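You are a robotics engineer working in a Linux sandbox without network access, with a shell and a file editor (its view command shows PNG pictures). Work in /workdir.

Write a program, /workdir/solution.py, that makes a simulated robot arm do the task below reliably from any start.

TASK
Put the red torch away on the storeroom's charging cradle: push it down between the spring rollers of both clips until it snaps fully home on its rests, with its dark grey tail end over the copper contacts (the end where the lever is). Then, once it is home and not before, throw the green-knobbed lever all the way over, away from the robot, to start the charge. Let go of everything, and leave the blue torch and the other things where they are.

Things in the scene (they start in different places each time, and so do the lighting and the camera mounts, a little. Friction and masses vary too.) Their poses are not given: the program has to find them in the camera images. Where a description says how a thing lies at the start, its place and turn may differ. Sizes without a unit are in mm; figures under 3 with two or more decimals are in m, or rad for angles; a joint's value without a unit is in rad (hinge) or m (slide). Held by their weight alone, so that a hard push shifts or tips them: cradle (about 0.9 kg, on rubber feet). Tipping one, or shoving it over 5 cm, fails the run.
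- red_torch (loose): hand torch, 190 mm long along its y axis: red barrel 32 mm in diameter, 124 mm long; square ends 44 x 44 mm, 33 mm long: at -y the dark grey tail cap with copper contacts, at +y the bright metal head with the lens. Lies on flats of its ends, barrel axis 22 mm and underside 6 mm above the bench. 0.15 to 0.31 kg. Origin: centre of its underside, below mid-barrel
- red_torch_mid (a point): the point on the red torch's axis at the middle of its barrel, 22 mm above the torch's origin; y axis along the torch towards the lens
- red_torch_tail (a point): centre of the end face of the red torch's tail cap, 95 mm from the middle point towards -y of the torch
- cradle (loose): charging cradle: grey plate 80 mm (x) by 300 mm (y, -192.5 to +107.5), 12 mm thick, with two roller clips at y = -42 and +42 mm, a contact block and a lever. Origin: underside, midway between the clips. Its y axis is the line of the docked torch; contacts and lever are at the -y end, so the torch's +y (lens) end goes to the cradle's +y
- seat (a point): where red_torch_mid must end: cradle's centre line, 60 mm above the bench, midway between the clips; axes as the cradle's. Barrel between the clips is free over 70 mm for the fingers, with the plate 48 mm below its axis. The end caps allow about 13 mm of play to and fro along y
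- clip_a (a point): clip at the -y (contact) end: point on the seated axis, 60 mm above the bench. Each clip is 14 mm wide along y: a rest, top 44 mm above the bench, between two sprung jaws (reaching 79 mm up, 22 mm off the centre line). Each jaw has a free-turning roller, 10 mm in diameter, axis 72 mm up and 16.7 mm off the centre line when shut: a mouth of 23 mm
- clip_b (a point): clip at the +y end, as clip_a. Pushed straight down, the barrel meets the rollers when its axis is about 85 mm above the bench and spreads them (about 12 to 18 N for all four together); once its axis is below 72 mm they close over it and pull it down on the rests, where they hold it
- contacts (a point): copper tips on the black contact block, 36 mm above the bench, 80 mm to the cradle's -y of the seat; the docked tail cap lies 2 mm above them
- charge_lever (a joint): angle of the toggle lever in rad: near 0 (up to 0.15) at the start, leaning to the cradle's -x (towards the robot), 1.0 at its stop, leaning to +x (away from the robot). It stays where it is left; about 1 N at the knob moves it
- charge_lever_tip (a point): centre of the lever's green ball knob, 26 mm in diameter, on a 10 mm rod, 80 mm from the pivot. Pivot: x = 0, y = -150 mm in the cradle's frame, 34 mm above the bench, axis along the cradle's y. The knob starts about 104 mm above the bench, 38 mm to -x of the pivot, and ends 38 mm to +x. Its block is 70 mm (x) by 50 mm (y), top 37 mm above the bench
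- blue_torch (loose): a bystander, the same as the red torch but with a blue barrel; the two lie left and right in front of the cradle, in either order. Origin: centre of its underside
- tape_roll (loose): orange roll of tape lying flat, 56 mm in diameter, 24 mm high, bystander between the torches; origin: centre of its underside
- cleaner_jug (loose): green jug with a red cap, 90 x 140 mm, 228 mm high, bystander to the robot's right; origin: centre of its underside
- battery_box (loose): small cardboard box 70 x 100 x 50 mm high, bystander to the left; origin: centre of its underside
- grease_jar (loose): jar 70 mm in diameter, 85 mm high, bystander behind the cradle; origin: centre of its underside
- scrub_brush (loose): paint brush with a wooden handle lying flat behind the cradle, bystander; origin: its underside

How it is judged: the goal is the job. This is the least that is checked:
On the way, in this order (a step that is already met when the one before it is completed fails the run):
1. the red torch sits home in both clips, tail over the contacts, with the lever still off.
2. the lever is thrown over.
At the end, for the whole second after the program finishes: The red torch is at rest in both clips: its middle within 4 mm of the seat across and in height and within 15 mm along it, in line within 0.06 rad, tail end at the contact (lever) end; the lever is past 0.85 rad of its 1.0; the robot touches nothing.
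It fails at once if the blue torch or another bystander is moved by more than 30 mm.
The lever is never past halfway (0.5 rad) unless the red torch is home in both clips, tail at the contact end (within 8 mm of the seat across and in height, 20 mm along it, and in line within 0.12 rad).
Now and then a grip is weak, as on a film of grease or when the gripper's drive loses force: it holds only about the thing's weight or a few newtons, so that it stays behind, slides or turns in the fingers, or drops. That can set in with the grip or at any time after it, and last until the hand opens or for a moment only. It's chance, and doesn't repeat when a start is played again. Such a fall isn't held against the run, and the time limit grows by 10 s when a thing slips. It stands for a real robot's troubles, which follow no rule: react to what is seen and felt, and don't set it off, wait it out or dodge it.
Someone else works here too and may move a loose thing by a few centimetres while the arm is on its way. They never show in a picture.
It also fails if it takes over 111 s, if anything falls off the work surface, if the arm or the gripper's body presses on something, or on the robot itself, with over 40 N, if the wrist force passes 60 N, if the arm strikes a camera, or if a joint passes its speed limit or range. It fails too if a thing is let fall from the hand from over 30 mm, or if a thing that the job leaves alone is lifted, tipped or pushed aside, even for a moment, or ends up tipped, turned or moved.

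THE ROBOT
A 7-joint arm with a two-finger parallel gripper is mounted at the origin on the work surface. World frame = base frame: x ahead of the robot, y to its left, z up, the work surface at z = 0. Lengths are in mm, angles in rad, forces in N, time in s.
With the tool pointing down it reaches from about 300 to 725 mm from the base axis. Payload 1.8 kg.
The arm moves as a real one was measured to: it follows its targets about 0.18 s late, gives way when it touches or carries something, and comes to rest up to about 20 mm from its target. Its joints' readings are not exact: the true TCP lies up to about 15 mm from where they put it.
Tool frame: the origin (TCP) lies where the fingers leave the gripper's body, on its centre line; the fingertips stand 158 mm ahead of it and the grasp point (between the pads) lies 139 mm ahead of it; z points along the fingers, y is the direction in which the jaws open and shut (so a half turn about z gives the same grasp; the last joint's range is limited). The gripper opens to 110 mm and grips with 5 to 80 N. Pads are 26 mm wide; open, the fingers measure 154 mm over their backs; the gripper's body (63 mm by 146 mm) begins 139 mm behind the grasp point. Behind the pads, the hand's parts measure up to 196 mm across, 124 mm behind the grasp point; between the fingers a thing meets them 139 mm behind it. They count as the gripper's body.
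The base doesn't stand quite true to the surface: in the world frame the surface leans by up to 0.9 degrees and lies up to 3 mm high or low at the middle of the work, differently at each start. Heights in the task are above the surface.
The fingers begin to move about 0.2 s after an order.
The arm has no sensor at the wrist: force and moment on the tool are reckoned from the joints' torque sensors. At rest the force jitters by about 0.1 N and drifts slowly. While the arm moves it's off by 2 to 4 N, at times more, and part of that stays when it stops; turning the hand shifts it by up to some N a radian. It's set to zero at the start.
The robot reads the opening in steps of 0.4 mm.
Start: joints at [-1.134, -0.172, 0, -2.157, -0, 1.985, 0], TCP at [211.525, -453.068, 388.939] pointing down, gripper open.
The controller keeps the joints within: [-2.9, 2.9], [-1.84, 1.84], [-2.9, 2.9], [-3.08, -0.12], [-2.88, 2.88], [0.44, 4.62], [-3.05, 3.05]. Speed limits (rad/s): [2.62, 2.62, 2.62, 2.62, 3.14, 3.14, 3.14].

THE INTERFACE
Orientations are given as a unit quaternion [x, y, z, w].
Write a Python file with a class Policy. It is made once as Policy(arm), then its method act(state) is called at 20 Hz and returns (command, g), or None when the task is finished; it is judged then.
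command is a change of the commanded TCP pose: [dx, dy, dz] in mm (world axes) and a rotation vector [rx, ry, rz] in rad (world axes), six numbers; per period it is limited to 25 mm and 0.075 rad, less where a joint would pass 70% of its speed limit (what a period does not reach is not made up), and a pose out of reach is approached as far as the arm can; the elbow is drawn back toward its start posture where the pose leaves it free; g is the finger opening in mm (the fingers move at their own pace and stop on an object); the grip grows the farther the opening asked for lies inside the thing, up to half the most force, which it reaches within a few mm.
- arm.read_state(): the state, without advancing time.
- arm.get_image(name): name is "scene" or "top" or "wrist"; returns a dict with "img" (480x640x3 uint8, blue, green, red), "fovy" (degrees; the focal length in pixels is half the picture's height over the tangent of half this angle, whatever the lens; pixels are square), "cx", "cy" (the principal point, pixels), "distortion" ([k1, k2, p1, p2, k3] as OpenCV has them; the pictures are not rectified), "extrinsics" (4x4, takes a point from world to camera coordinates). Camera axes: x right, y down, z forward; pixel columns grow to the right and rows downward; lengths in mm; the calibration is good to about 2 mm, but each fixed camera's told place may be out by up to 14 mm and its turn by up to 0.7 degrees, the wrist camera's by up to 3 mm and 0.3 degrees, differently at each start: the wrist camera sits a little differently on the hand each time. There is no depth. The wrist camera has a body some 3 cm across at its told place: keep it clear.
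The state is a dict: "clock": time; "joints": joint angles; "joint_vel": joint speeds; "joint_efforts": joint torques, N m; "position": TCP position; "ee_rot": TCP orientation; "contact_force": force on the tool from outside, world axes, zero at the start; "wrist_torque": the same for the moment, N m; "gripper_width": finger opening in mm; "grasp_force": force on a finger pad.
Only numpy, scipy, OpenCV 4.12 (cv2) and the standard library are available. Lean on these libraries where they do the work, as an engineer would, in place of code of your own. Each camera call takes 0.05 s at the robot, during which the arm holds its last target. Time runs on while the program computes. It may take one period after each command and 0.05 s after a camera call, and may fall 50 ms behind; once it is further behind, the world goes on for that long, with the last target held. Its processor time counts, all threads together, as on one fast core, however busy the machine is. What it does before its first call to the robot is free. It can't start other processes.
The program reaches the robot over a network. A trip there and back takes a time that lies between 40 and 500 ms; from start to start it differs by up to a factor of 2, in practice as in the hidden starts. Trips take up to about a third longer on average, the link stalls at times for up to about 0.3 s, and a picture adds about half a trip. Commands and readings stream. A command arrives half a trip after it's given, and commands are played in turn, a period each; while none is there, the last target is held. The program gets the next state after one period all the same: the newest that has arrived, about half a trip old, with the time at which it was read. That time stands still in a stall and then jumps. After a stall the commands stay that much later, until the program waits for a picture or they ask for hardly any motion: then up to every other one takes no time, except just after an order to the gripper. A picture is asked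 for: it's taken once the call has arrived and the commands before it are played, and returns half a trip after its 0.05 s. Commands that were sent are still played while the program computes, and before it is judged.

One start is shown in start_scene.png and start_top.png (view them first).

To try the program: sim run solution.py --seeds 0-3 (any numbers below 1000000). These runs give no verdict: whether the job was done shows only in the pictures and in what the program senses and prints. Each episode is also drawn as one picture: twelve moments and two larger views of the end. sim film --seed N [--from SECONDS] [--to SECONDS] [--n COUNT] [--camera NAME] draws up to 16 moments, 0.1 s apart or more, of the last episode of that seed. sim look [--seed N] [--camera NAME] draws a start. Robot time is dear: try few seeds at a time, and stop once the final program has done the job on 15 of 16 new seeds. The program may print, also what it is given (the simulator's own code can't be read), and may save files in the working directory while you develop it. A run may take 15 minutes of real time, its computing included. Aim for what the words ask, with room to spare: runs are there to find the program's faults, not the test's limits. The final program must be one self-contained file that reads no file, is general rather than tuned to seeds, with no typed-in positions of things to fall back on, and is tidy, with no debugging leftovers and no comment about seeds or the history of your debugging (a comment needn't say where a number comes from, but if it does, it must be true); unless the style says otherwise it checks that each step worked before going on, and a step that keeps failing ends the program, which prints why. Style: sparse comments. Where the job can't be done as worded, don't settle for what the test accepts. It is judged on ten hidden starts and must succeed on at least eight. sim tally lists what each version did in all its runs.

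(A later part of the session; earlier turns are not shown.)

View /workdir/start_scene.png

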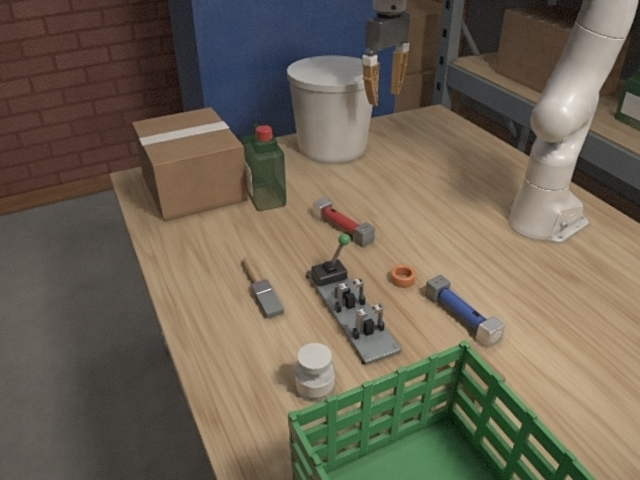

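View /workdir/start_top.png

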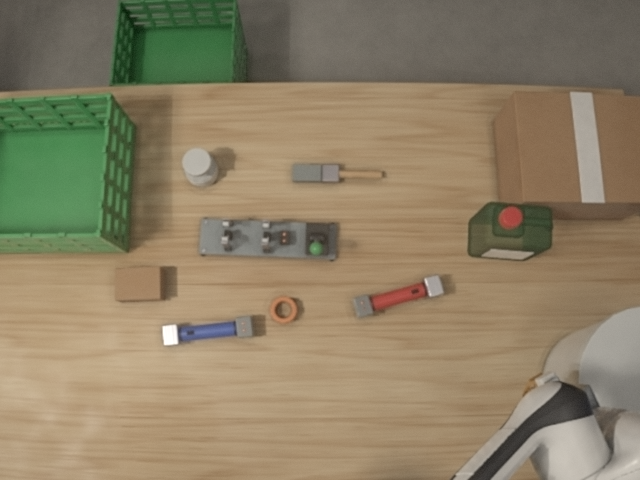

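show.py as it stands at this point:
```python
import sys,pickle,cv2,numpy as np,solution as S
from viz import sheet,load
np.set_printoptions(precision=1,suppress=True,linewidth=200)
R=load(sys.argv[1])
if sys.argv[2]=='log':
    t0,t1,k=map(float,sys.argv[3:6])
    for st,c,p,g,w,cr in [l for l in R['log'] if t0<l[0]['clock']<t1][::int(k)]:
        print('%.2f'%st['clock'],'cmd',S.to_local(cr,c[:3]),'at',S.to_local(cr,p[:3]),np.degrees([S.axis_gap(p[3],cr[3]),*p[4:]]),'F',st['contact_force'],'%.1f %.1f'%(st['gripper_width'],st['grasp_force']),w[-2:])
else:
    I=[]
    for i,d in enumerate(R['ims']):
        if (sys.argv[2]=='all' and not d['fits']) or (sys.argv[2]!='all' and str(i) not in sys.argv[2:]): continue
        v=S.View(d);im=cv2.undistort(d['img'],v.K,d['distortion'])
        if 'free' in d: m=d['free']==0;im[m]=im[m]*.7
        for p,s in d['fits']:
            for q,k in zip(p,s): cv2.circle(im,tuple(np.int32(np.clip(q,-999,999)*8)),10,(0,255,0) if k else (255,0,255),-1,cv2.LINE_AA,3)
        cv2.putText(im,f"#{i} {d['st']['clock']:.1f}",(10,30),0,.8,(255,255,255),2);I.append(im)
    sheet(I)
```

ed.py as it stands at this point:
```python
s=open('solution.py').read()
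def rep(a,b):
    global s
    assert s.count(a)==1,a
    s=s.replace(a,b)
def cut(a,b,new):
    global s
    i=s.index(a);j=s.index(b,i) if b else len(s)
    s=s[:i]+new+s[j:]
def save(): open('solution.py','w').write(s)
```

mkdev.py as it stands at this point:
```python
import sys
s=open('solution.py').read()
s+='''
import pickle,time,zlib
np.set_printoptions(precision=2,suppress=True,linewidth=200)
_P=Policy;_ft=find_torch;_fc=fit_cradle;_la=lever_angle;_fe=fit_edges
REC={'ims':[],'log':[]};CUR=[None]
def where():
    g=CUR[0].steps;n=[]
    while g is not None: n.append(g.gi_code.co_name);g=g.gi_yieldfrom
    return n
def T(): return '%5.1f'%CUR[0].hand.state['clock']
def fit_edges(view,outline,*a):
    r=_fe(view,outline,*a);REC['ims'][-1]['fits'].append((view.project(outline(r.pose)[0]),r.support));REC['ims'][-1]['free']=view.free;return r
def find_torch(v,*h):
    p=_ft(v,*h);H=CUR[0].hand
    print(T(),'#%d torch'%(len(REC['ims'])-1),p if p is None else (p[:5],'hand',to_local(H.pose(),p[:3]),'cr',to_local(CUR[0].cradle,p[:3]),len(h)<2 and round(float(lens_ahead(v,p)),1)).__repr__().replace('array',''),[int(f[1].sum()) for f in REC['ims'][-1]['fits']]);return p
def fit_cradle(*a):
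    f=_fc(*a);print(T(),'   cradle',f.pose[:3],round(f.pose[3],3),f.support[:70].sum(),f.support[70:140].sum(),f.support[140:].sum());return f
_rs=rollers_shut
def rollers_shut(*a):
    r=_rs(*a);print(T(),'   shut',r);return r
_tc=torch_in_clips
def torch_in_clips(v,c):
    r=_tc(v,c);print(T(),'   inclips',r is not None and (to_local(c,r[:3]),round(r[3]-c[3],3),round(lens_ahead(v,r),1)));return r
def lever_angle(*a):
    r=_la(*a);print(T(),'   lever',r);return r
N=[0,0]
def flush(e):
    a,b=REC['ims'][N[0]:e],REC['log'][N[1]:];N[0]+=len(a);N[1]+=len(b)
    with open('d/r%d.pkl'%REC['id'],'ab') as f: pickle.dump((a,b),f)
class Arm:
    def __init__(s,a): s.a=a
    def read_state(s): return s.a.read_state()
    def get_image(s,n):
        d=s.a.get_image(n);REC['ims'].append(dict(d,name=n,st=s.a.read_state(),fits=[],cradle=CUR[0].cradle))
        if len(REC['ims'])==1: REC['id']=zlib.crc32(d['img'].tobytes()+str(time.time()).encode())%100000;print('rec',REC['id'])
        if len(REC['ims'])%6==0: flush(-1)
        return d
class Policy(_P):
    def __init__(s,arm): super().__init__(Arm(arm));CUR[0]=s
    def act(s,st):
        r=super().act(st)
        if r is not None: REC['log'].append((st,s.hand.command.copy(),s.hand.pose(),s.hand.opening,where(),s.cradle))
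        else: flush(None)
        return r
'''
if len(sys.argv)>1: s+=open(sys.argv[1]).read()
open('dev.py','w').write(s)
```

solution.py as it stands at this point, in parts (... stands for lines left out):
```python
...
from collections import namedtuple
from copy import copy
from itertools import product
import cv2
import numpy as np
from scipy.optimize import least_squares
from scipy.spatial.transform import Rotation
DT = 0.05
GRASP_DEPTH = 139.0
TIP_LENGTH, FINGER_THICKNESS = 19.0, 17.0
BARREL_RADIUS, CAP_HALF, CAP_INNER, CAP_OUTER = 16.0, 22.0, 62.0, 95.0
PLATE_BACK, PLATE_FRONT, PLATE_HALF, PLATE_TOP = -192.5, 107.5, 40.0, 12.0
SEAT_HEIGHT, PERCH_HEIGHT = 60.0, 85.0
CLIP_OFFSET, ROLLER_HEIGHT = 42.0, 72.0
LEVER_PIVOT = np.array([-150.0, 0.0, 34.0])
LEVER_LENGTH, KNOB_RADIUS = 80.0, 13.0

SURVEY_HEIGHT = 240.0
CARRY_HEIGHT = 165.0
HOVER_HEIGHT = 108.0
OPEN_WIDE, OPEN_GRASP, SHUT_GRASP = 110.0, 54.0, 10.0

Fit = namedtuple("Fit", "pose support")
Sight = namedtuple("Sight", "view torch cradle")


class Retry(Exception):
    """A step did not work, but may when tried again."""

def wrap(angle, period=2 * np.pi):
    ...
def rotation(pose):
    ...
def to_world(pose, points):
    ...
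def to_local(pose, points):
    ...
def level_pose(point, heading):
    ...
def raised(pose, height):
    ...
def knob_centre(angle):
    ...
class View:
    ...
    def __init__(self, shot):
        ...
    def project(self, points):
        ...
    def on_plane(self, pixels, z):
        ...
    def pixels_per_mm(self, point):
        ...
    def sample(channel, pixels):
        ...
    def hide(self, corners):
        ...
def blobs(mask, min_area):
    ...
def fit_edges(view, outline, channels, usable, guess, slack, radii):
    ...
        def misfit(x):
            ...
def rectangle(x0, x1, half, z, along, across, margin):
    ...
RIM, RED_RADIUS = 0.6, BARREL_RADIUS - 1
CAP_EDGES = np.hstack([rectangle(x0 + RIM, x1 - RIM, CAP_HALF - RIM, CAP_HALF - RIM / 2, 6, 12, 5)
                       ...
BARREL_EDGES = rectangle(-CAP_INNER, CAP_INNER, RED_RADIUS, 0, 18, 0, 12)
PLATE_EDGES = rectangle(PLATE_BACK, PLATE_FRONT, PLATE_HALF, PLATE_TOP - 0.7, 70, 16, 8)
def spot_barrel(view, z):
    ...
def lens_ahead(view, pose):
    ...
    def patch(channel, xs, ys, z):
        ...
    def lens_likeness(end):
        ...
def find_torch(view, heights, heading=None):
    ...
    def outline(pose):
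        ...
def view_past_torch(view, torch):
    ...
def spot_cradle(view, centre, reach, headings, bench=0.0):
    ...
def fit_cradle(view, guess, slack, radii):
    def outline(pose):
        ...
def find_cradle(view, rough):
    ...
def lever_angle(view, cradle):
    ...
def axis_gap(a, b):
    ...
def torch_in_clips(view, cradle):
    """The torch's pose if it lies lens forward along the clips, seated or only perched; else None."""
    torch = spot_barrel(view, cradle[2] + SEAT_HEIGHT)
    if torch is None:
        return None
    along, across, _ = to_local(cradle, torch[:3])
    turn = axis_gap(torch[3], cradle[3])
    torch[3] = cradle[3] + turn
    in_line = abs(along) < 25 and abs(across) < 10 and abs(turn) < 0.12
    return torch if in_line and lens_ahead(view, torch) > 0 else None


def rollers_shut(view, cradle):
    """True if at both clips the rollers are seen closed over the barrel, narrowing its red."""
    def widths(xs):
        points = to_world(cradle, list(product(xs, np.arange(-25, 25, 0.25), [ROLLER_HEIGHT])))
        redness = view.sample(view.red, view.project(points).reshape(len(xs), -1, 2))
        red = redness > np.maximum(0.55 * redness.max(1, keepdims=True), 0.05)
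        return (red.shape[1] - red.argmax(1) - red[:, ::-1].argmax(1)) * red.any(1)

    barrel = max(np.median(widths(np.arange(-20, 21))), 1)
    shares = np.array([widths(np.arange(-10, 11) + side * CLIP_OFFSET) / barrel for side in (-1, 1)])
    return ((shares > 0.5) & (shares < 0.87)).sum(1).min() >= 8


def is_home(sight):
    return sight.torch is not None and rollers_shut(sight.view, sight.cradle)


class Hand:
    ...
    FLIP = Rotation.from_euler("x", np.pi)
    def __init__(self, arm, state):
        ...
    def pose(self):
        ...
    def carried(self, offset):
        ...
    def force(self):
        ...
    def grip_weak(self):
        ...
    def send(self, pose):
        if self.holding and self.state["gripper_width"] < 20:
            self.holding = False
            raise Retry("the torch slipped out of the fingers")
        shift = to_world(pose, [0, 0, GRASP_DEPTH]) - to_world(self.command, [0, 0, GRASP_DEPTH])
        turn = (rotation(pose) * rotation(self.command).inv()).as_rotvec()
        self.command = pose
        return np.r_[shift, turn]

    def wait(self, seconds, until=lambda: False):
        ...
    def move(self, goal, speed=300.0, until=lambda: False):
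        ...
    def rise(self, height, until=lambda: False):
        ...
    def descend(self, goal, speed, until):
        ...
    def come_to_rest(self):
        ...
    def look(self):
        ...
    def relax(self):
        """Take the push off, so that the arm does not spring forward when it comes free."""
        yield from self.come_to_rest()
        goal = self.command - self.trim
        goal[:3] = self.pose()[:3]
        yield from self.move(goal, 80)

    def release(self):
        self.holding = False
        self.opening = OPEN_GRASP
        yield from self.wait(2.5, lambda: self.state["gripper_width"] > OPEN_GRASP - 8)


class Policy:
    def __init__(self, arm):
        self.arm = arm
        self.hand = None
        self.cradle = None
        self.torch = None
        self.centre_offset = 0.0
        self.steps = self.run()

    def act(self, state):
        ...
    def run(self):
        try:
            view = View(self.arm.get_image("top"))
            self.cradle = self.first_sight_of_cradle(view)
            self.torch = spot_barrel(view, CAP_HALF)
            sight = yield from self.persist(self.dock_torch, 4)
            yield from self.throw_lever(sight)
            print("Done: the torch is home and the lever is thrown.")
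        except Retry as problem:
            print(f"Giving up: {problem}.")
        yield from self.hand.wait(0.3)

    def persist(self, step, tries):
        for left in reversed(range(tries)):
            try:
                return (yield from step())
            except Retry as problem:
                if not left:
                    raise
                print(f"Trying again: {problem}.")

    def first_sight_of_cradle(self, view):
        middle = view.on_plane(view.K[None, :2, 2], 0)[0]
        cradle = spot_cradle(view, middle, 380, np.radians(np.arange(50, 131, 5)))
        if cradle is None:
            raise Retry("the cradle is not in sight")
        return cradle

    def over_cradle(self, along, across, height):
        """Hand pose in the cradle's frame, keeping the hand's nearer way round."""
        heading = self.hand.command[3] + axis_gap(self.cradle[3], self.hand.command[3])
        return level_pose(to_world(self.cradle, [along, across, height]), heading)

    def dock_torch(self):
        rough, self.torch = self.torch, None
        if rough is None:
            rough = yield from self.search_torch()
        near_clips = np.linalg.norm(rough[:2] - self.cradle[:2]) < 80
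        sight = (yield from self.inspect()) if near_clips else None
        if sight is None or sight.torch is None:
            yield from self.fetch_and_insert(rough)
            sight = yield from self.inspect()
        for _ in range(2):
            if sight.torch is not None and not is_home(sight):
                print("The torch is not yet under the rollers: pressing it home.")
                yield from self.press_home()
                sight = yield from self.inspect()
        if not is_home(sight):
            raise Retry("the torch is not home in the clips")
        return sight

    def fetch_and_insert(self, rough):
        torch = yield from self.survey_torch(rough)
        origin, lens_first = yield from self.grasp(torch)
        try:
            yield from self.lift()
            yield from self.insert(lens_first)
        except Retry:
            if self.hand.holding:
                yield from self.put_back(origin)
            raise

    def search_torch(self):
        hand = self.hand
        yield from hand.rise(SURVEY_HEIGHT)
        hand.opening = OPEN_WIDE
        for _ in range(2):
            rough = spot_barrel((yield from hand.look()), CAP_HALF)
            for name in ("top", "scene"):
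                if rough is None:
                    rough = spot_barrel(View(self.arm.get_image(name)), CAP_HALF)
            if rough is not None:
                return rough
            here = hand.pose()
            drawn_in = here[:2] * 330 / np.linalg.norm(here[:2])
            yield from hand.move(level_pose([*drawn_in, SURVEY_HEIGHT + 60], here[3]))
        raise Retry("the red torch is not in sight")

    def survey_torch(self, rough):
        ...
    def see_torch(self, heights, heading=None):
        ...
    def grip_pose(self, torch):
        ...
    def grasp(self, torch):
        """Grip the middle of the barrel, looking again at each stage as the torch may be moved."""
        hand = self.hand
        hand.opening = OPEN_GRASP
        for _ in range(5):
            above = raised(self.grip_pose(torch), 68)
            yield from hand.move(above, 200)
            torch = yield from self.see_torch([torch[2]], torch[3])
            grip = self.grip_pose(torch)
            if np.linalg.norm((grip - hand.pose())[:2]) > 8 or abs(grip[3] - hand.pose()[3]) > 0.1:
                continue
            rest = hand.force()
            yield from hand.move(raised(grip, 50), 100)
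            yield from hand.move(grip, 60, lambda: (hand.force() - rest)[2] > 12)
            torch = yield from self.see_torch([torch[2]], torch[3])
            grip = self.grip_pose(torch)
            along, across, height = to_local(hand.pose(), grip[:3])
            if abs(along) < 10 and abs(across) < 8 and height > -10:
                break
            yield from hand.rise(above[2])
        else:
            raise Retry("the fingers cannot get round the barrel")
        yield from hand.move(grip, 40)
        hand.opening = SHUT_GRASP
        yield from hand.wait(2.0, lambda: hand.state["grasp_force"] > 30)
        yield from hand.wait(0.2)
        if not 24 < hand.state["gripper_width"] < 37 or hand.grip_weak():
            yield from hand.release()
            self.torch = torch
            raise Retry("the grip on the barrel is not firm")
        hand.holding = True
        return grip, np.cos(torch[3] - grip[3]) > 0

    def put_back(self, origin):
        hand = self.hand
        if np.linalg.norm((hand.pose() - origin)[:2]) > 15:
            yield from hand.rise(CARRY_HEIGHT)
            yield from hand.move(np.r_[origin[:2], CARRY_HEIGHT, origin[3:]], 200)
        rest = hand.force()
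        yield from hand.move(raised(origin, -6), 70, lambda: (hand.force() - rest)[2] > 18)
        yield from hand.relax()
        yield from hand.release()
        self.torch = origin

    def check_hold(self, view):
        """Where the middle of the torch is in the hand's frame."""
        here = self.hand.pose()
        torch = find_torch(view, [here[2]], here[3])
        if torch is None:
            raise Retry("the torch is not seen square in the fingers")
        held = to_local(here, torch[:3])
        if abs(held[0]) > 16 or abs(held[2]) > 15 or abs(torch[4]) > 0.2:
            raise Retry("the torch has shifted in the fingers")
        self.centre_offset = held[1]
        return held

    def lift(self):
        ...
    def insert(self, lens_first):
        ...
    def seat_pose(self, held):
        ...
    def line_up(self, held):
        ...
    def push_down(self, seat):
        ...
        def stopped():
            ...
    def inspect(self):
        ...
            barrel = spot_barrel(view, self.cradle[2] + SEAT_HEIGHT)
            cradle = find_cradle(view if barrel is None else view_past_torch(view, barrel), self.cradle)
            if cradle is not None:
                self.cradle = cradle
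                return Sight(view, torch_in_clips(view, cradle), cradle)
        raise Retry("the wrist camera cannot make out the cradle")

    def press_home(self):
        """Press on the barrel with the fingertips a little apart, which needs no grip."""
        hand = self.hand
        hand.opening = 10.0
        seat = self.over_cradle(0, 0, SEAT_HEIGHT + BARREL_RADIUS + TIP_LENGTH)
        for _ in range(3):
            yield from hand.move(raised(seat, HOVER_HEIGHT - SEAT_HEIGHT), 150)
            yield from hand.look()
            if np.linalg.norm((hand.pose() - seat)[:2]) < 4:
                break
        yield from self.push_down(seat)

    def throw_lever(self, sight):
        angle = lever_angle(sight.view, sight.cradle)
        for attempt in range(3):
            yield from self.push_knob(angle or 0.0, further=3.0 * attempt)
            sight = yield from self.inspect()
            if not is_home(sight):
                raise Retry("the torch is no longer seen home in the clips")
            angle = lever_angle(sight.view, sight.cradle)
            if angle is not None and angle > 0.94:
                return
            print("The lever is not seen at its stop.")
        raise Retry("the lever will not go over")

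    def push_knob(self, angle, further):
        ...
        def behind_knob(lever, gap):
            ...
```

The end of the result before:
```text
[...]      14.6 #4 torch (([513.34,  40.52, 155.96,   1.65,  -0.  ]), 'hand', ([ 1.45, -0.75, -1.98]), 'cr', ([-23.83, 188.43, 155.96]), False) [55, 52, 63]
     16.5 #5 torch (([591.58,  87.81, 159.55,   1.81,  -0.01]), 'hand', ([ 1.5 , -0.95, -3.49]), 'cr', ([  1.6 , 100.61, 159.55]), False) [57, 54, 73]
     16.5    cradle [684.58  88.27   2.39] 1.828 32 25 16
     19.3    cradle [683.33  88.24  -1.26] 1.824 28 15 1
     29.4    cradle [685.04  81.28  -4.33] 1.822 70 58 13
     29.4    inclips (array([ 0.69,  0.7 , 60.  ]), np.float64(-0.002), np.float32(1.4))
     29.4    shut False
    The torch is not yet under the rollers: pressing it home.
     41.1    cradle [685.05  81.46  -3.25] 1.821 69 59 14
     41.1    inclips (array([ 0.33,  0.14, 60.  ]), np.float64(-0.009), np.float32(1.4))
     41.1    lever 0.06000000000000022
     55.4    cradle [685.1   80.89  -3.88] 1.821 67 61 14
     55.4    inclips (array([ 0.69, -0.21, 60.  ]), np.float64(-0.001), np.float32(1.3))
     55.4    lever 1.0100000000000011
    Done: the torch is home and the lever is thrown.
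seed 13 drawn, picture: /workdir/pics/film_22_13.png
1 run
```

```bash
cd /workdir; python3 show.py 267 7 11 15; cp m.png a.png; python3 show.py 92499 7 12 15; python3 -c "
import cv2,numpy as np;cv2.imwrite('m.png',np.vstack([cv2.imread(f) for f in ('a.png','m.png')]))"; python3 show.py 92499 log 22 30 8; python3 show.py 5134 log 19 27 8
```

View /workdir/m.png

```text
22.03 cmd [  5.3  -2.2 144.2] at [ -0.4   4.2 144.3] [-0.   0.1 -0. ] F [-2.4  1.1  0.7] 9.8 0.0 ['press_home', 'move']
22.43 cmd [  5.7  -5.8 143.1] at [ -0.4   4.2 144.3] [-0.   0.1 -0. ] F [-2.3  1.2  0.7] 9.8 0.0 ['come_to_rest', 'wait']
23.32 cmd [  5.7  -6.  141.3] at [ -0.8   3.  142.4] [-0.  0.  0.] F [-3.2  0.2  0.4] 9.8 0.0 ['push_down', 'descend']
23.72 cmd [  5.9  -6.7 134.1] at [ -0.8   2.9 142.3] [-0. -0.  0.] F [-3.   0.4  0.4] 9.8 0.0 ['push_down', 'descend']
24.12 cmd [  6.1  -7.2 126.9] at [ -0.5   1.5 136.3] [-0. -0.  0.] F [-0.8  1.2 -1. ] 9.8 0.0 ['push_down', 'descend']
24.52 cmd [  6.1  -7.3 119.7] at [ -0.2   0.  129.1] [-0. -0.  0.] F [-1.2  0.8  1.5] 9.8 0.2 ['push_down', 'descend']
24.93 cmd [  6.2  -7.3 112.5] at [ -0.1  -0.3 128. ] [-0. -0.  0.] F [-2.   1.4  5.1] 9.8 2.0 ['push_down', 'descend']
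25.32 cmd [  6.2  -7.2 105.3] at [ -0.   -0.7 127.1] [-0.  -0.   0.1] F [-3.8  0.8  7.3] 10.2 3.5 ['push_down', 'descend']
25.72 cmd [ 6.2 -6.5 98.1] at [  0.1  -7.  125.4] [-0.1  0.1  1. ] F [-2.1  1.8  8. ] 9.8 3.2 ['push_down', 'descend']
26.12 cmd [ 6.1 -3.  90.9] at [  0.4 -18.2 112.9] [-0.3  0.4  2.4] F [3.4 0.8 5.5] 9.8 3.4 ['push_down', 'descend']
26.52 cmd [ 6.   1.7 83.7] at [  0.4 -20.6 108.7] [-0.3  0.5  2.7] F [ 4.2 -0.9  6.1] 9.8 3.7 ['push_down', 'descend']
26.92 cmd [ 5.9  6.9 76.5] at [  0.3 -22.1 103.4] [-0.4  0.6  3.3] F [ 4.5 -0.5  7.3] 9.8 4.7 ['push_down', 'descend']
27.32 cmd [ 5.8 12.1 69.3] at [  0.7 -19.7  95.8] [-0.3  0.6  3.5] F [5.7 1.2 5. ] 9.8 4.0 ['push_down', 'descend']
27.72 cmd [ 5.7 13.9 65.7] at [-0.   2.6 74.5] [-0.   0.1  1. ] F [-2.7  0.8  0.2] 9.8 0.0 ['come_to_rest', 'wait']
28.60 cmd [ 6.7  9.4 65. ] at [ 1.2 13.7 63.5] [ 0.  -0.1  0. ] F [-1.6  1.   1.1] 9.8 0.0 ['relax', 'move']
29.00 cmd [ 7.6  4.9 80.7] at [ 1.2 13.7 63.5] [ 0.  -0.1  0. ] F [-1.5  1.1  1.1] 9.8 0.0 ['rise', 'move']
29.40 cmd [  7.6   4.9 153. ] at [ 1.8 11.2 65.7] [ 0.  -0.   0.3] F [-3.5  2.2  0.2] 9.8 0.0 ['rise', 'move']
29.80 cmd [-13.7  -0.8 199.2] at [  4.3  -0.8 120.1] [-0.   0.2  1.3] F [-1.6  0.4 -1.1] 9.8 0.0 ['inspect', 'move']
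19.38 cmd [ -1.   -0.7 122. ] at [  0.7   3.5 117.6] [ 0.3 -0.3  1.6] F [ 7.9 -1.1 -0.9] 29.1 40.0 ['push_down', 'descend']
19.78 cmd [ -1.5  -1.3 114.8] at [  0.7   3.5 117.6] [ 0.3 -0.3  1.6] F [ 7.9 -0.9 -0.7] 29.1 40.0 ['push_down', 'descend']
20.19 cmd [ -2.   -1.9 107.6] at [  0.4   3.2 117.6] [ 0.3 -0.3  1.6] F [ 7.8 -1.5 -0.6] 30.6 4.8 ['push_down', 'descend']
20.59 cmd [ -2.4  -2.5 100.4] at [ -0.1   3.3 112.3] [ 0.3 -0.3  1.5] F [ 8.3 -1.1 -1.6] 30.6 4.5 ['push_down', 'descend']
20.99 cmd [-2.6 -2.9 93.2] at [ -0.6   2.7 104.8] [ 0.3 -0.3  1.5] F [ 7.9 -1.6 -1.3] 30.6 4.5 ['push_down', 'descend']
21.38 cmd [-2.8 -3.3 86. ] at [-1.   2.2 97.8] [ 0.3 -0.3  1.5] F [7.8 0.  0. ] 30.6 4.5 ['push_down', 'descend']
21.79 cmd [-2.9 -3.5 78.8] at [-1.3  1.7 90.4] [ 0.3 -0.3  1.5] F [ 8.3 -0.9  0.2] 30.6 4.5 ['push_down', 'descend']
22.19 cmd [-2.9 -3.7 71.6] at [-1.2  1.8 87.7] [ 0.3 -0.4  1.5] F [ 8.1 -1.   2.9] 30.6 4.5 ['push_down', 'descend']
22.59 cmd [-3.  -3.9 64.4] at [-1.2  1.8 87.4] [ 0.3 -0.4  1.5] F [ 7.3 -1.   6.2] 30.6 4.5 ['push_down', 'descend']
22.99 cmd [-3.1 -4.1 57.2] at [-1.3  1.8 86.6] [ 0.3 -0.4  1.5] F [ 6.9 -0.7  9.1] 30.6 4.5 ['push_down', 'descend']
23.39 cmd [-3.1 -4.3 50. ] at [-1.3  1.9 82.2] [ 0.3 -0.4  1.3] F [ 5.9 -0.5  8.4] 30.6 4.5 ['push_down', 'descend']
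23.79 cmd [-3.2 -4.6 42.8] at [-1.2  2.1 74.3] [ 0.3 -0.4  1.4] F [ 4.8 -1.7  6.9] 30.6 4.2 ['push_down', 'descend']
24.18 cmd [-3.2 -4.9 35.6] at [-1.1  2.5 54.4] [ 0.2 -0.5  1.6] F [ 5.4 -1.  -1.3] 30.6 0.6 ['push_down', 'descend']
24.58 cmd [-3.2 -4.9 35.6] at [-1.   2.8 47.9] [ 0.2 -0.5  1.7] F [ 6.4 -1.6  0.9] 30.6 0.8 ['come_to_rest', 'wait']
25.86 cmd [-2.4 -0.8 43.5] at [-0.9  3.2 37.3] [ 0.3 -0.5  1.8] F [ 5.3 -1.6  3.6] 30.6 2.3 ['relax', 'move']
26.26 cmd [-2.4 -0.8 43.5] at [-1.   3.2 37.3] [ 0.3 -0.5  1.8] F [ 5.3 -1.5  3.5] 30.6 2.3 ['release', 'wait']
26.66 cmd [-2.4 -0.8 43.5] at [-1.   2.9 37.7] [ 0.3 -0.5  1.8] F [ 6.9 -1.1  1.5] 33.6 0.3 ['release', 'wait']
```

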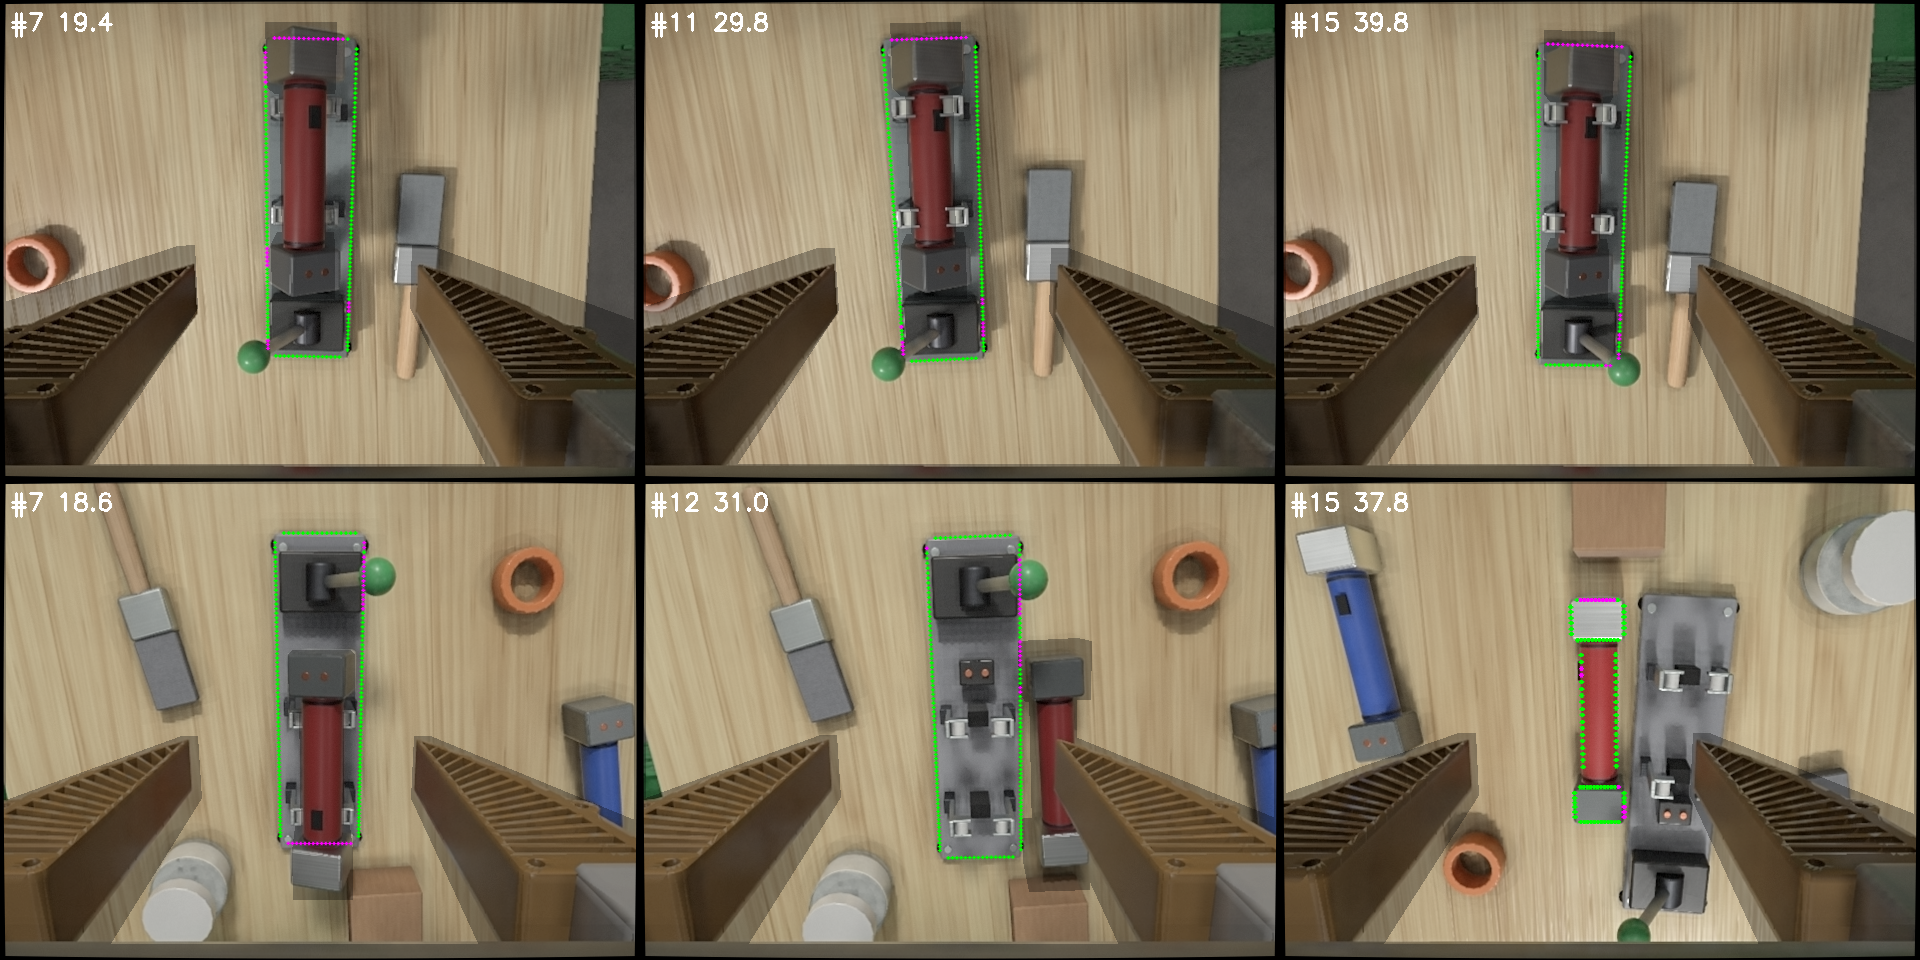

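```bash
cd /workdir; python3 - <<'E'
from ed import *
rep("lens_ahead(view, torch) > 0 else","lens_ahead(view, torch) > -0.5 else")
rep('''def rollers_shut(view, cradle):
    """True if at both clips the rollers are seen closed over the barrel, narrowing its red."""''','''def clips_shut(view, cradle):
    """How many clips have their rollers closed over the barrel, narrowing its red."""''')
rep("return ((shares > 0.5) & (shares < 0.87)).sum(1).min() >= 8","return np.count_nonzero(((shares > 0.5) & (shares < 0.87)).sum(1) >= 8)")
rep("rollers_shut(sight.view, sight.cradle)","clips_shut(sight.view, sight.cradle) == 2")
rep("self.persist(self.dock_torch, 4)","self.dock_torch()")
cut("    def persist","    def first_sight","")
rep("        self.torch = None\n        self.centre","        self.torch = None\n        self.picked_at = None\n        self.centre")
cut("    def dock_torch","    def search_torch",'''    def dock_torch(self):
        for tries_left in (3, 2, 1, 0):
            try:
                return (yield from self.try_docking())
            except Retry as problem:
                if self.hand.holding:
                    yield from self.put_back()
                if not tries_left:
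                    raise
                print(f"Trying again: {problem}.")

    def try_docking(self):
        rough, self.torch = self.torch, None
        if rough is None:
            rough = yield from self.search_torch()
        near_clips = np.linalg.norm(rough[:2] - self.cradle[:2]) < 80
        sight = (yield from self.inspect()) if near_clips else None
        if sight is None or sight.torch is None:
            torch = yield from self.survey_torch(rough)
            lens_first = yield from self.grasp(torch)
            yield from self.lift()
            yield from self.insert(lens_first)
            sight = yield from self.inspect()
        for second_go in (False, True):
            if sight.torch is not None and not is_home(sight):
                print("The torch is not yet under the rollers: pushing it again.")
                yield from self.push_again(lift_off=second_go and not clips_shut(sight.view, sight.cradle))
                sight = yield from self.inspect()
        if not is_home(sight):
            raise Retry("the torch is not home in the clips")
        return sight

''')
cut("        yield from hand.move(grip, 40)","    def check_hold",'''        yield from hand.move(grip, 40)
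        self.picked_at = self.torch = grip
        yield from hand.grip()
        self.torch = None
        return np.cos(torch[3] - grip[3]) > 0

    def put_back(self):
        hand, spot = self.hand, self.picked_at
        hand.holding = False
        if np.linalg.norm((hand.pose() - spot)[:2]) > 15:
            yield from hand.rise(CARRY_HEIGHT)
            yield from hand.move(np.r_[spot[:2], CARRY_HEIGHT, spot[3:]], 200)
        if hand.state["gripper_width"] < EMPTY_WIDTH:
            return
        rest = hand.force()
        yield from hand.move(raised(spot, -4), 70, lambda: (hand.force() - rest)[2] > 18)
        yield from hand.relax()
        yield from hand.release()
        self.torch = spot

''')
rep('''    def release(self):''','''    def grip(self):
        self.opening = SHUT_GRASP
        yield from self.wait(2.0, lambda: self.state["grasp_force"] > 30)
        yield from self.wait(0.2)
        if not 24 < self.state["gripper_width"] < 37 or self.grip_weak():
            yield from self.release()
            raise Retry("the grip on the barrel is not firm")
        self.holding = True

    def release(self):''')
rep('''self.state["gripper_width"] < 20:''','''self.state["gripper_width"] < EMPTY_WIDTH:''')
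rep("110.0, 54.0, 10.0\n","110.0, 54.0, 10.0\nEMPTY_WIDTH = 20.0\n")
cut("    def press_home","    def throw_lever",'''    def push_again(self, lift_off):
        """Grip the torch where it lies on the clips; push it down there, or lift it off and start over."""
        hand = self.hand
        hand.opening = OPEN_GRASP
        seat = self.seat_pose(np.array([0, self.centre_offset, 0]))
        perch = raised(seat, PERCH_HEIGHT - SEAT_HEIGHT)
        for _ in range(3):
            yield from hand.move(raised(perch, 55), 150)
            yield from hand.look()
            if np.linalg.norm((hand.pose() - seat)[:2]) < 4:
                break
        rest = hand.force()
        yield from hand.move(perch, 50, lambda: (hand.force() - rest)[2] > 12)
        yield from hand.come_to_rest()
        yield from hand.grip()
        if lift_off:
            yield from self.insert(lens_first=np.cos(seat[3] - self.cradle[3]) > 0)
        else:
            yield from self.push_down(seat)
            yield from hand.release()

''')
rep('''        lifted''' if False else '''        self.torch = None
        self.picked_at = None''','''        self.torch = None  # rough pose, where one is known without searching
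        self.picked_at = None''')
rep("self.centre_offset = 0.0\n","self.centre_offset = 0.0  # where the wrist camera sees the middle of the jaws, sideways\n")
save()
t=open('mkdev.py').read().replace('rollers_shut','clips_shut')
open('mkdev.py','w').write(t)
E
cat > injE.py <<'E'
_pd=_P.push_down
def pd(s,seat):
    s.did=getattr(s,'did',0)+1
    if s.did>2: return (yield from _pd(s,seat))
    h=s.hand;r=h.force()
    yield from h.descend(raised(seat,15),18,lambda:(h.force()-r)[2]>3)
    yield from h.relax();return True
_P.push_down=pd
E
for k in C E; do python3 mkdev.py inj$k.py; mv dev.py dev$k.py; done; python3 mkdev.py; sim run devC.py --seeds 12 | grep -v "shut 2" | cut -c1-150; sim run devE.py --seeds 14 | grep -v "shut 2"| cut -c1-150
```

```text
seed 12: ran (44.23 s, 0.75 s of it while the program computed)
  peaks (forces smoothed over 0.04 s; joint_speed as a share of its limit): {'wrist_N': 22.41, 'joint_speed': 0.47}
  printed:
    rec 60355
      2.8 #1 torch (([ 407.7 , -242.11,   23.36,    2.83,   -0.01]), 'hand', ([  12.5 ,  -23.34, -198.2 ]), 'cr', ([-396.  ,  219.45,   23.36]), False
      4.9 #2 torch (([ 408.95, -239.06,   25.25,    2.83,    0.02]), 'hand', ([ -0.6 ,  -1.96, -61.39]), 'cr', ([-392.85,  218.47,   25.25]), False) [
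      7.6 #3 torch (([ 409.52, -237.73,   25.63,    2.83,    0.03]), 'hand', ([-0.2 ,  2.91, -3.51]), 'cr', ([-391.47,  218.02,   25.63]), False) [82,
     10.9 #4 torch (([ 413.16, -242.4 ,  158.36,   -0.31,   -0.07]), 'hand', ([ 0.31,  0.6 , -0.41]), 'cr', ([-395.81,  213.99,  158.36]), False) [71,
     13.8 #5 torch (([549.88,  59.73, 161.6 ,  -1.66,  -0.  ]), 'hand', ([-0.86,  0.63, -2.22]), 'cr', ([-82.91, 104.12, 161.6 ]), False) [80, 80, 65]
     13.8    cradle [668.43 109.54   9.73] 1.495 27 37 16
    Trying again: the torch slipped out of the fingers.
     18.8    cradle [671.23 103.22  -3.78] 1.486 68 58 16
     18.8    inclips (array([19.81,  2.85, 60.  ]), np.float64(0.003), np.float32(1.3))
     18.8    shut 0
    The torch is not yet under the rollers: pushing it again.
     33.6    cradle [670.86 103.73  -4.39] 1.489 69 57 16
     33.6    inclips (array([ 8.16,  2.07, 60.  ]), np.float64(-0.019), np.float32(1.7))
     33.6    lever -0.05999999999999989
     42.4    cradle [670.89 104.04  -3.76] 1.488 60 59 16
     42.4    inclips (array([ 7.68,  2.1 , 60.  ]), np.float64(-0.014), np.float32(1.7))
     42.4    lever 0.9750000000000012
    Done: the torch is home and the lever is thrown.
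seed 12 drawn, picture: /workdir/pics/film_23_12.png
1 run
seed 14: ran (76.04 s, 0.77 s of it while the program computed)
  peaks (forces smoothed over 0.04 s; joint_speed as a share of its limit): {'wrist_N': 22.57, 'joint_speed': 0.41}
  printed:
    rec 92199
      3.5 #1 torch (([ 454.03, -220.44,   23.52,    2.27,    0.03]), 'hand', ([  23.09,  -13.15, -194.74]), 'cr', ([-91.42, 189.03,  23.52]), False) [
      5.9 #2 torch (([ 454.38, -217.41,   24.62,    2.27,    0.04]), 'hand', ([ -4.08,  -2.07, -65.38]), 'cr', ([-88.5 , 188.15,  24.62]), False) [99,
      8.8 #3 torch (([ 454.6 , -216.  ,   24.82,    2.27,    0.06]), 'hand', ([-1.95,  1.78, -3.71]), 'cr', ([-87.15, 187.7 ,  24.82]), False) [88, 88
     12.6 #4 torch (([ 456.73, -222.17,  155.99,   -0.87,   -0.07]), 'hand', ([-0.93,  0.02, -2.17]), 'cr', ([-93.6 , 186.67, 155.99]), False) [84, 84
     14.4 #5 torch (([ 538.15, -195.7 ,  160.37,   -1.38,   -0.05]), 'hand', ([-1.56,  0.02, -2.89]), 'cr', ([-81.67, 101.9 , 160.37]), False) [81, 80
     14.4    cradle [ 622.53 -121.16    6.07] 1.738 23 17 12
     17.3    cradle [ 624.95 -121.12    2.55] 1.733 17 15 0
     18.8    cradle [ 625.11 -120.72    2.61] 1.728 15 29 0
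     25.3    cradle [ 625.13 -124.7     1.82] 1.727 57 44 16
     25.3    inclips (array([11.49, -0.08, 60.  ]), np.float64(-0.01), np.float32(1.2))
     25.3    shut 0
    The torch is not yet under the rollers: pushing it again.
     38.2    cradle [ 624.9  -124.44    2.81] 1.726 56 51 16
     38.2    inclips (array([11.61, -0.26, 60.  ]), np.float64(-0.009), np.float32(1.3))
     38.2    shut 0
    The torch is not yet under the rollers: pushing it again.
     38.2    shut 0
     47.0 #17 torch (([ 540.85, -223.64,  161.71,   -1.44,   -0.04]), 'hand', ([-0.25, -0.11, -0.89]), 'cr', ([-84.99,  98.39, 158.9 ]), False) [72, 7
     47.0    cradle [ 622.   -121.43    6.11] 1.736 21 21 15
     50.0    cradle [ 625.16 -121.4     2.58] 1.73 15 31 0
     51.5    cradle [ 625.09 -120.91    2.65] 1.733 14 15 0
     53.1    cradle [ 625.24 -120.89    2.51] 1.728 13 28 0
     62.0    cradle [ 624.95 -124.85    1.02] 1.727 57 36 17
     62.0    inclips (array([ 3.66,  0.5 , 60.  ]), np.float64(-0.002), np.float32(1.4))
     62.0    lever 0.09500000000000025
     74.0    cradle [ 624.65 -124.74    0.36] 1.726 56 39 18
     74.0    inclips (array([ 4.04,  0.23, 60.  ]), np.float64(0.011), np.float32(1.3))
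     74.0    lever 1.000000000000001
    Done: the torch is home and the lever is thrown.
seed 14 drawn, picture: /workdir/pics/film_24_14.png
1 run
```

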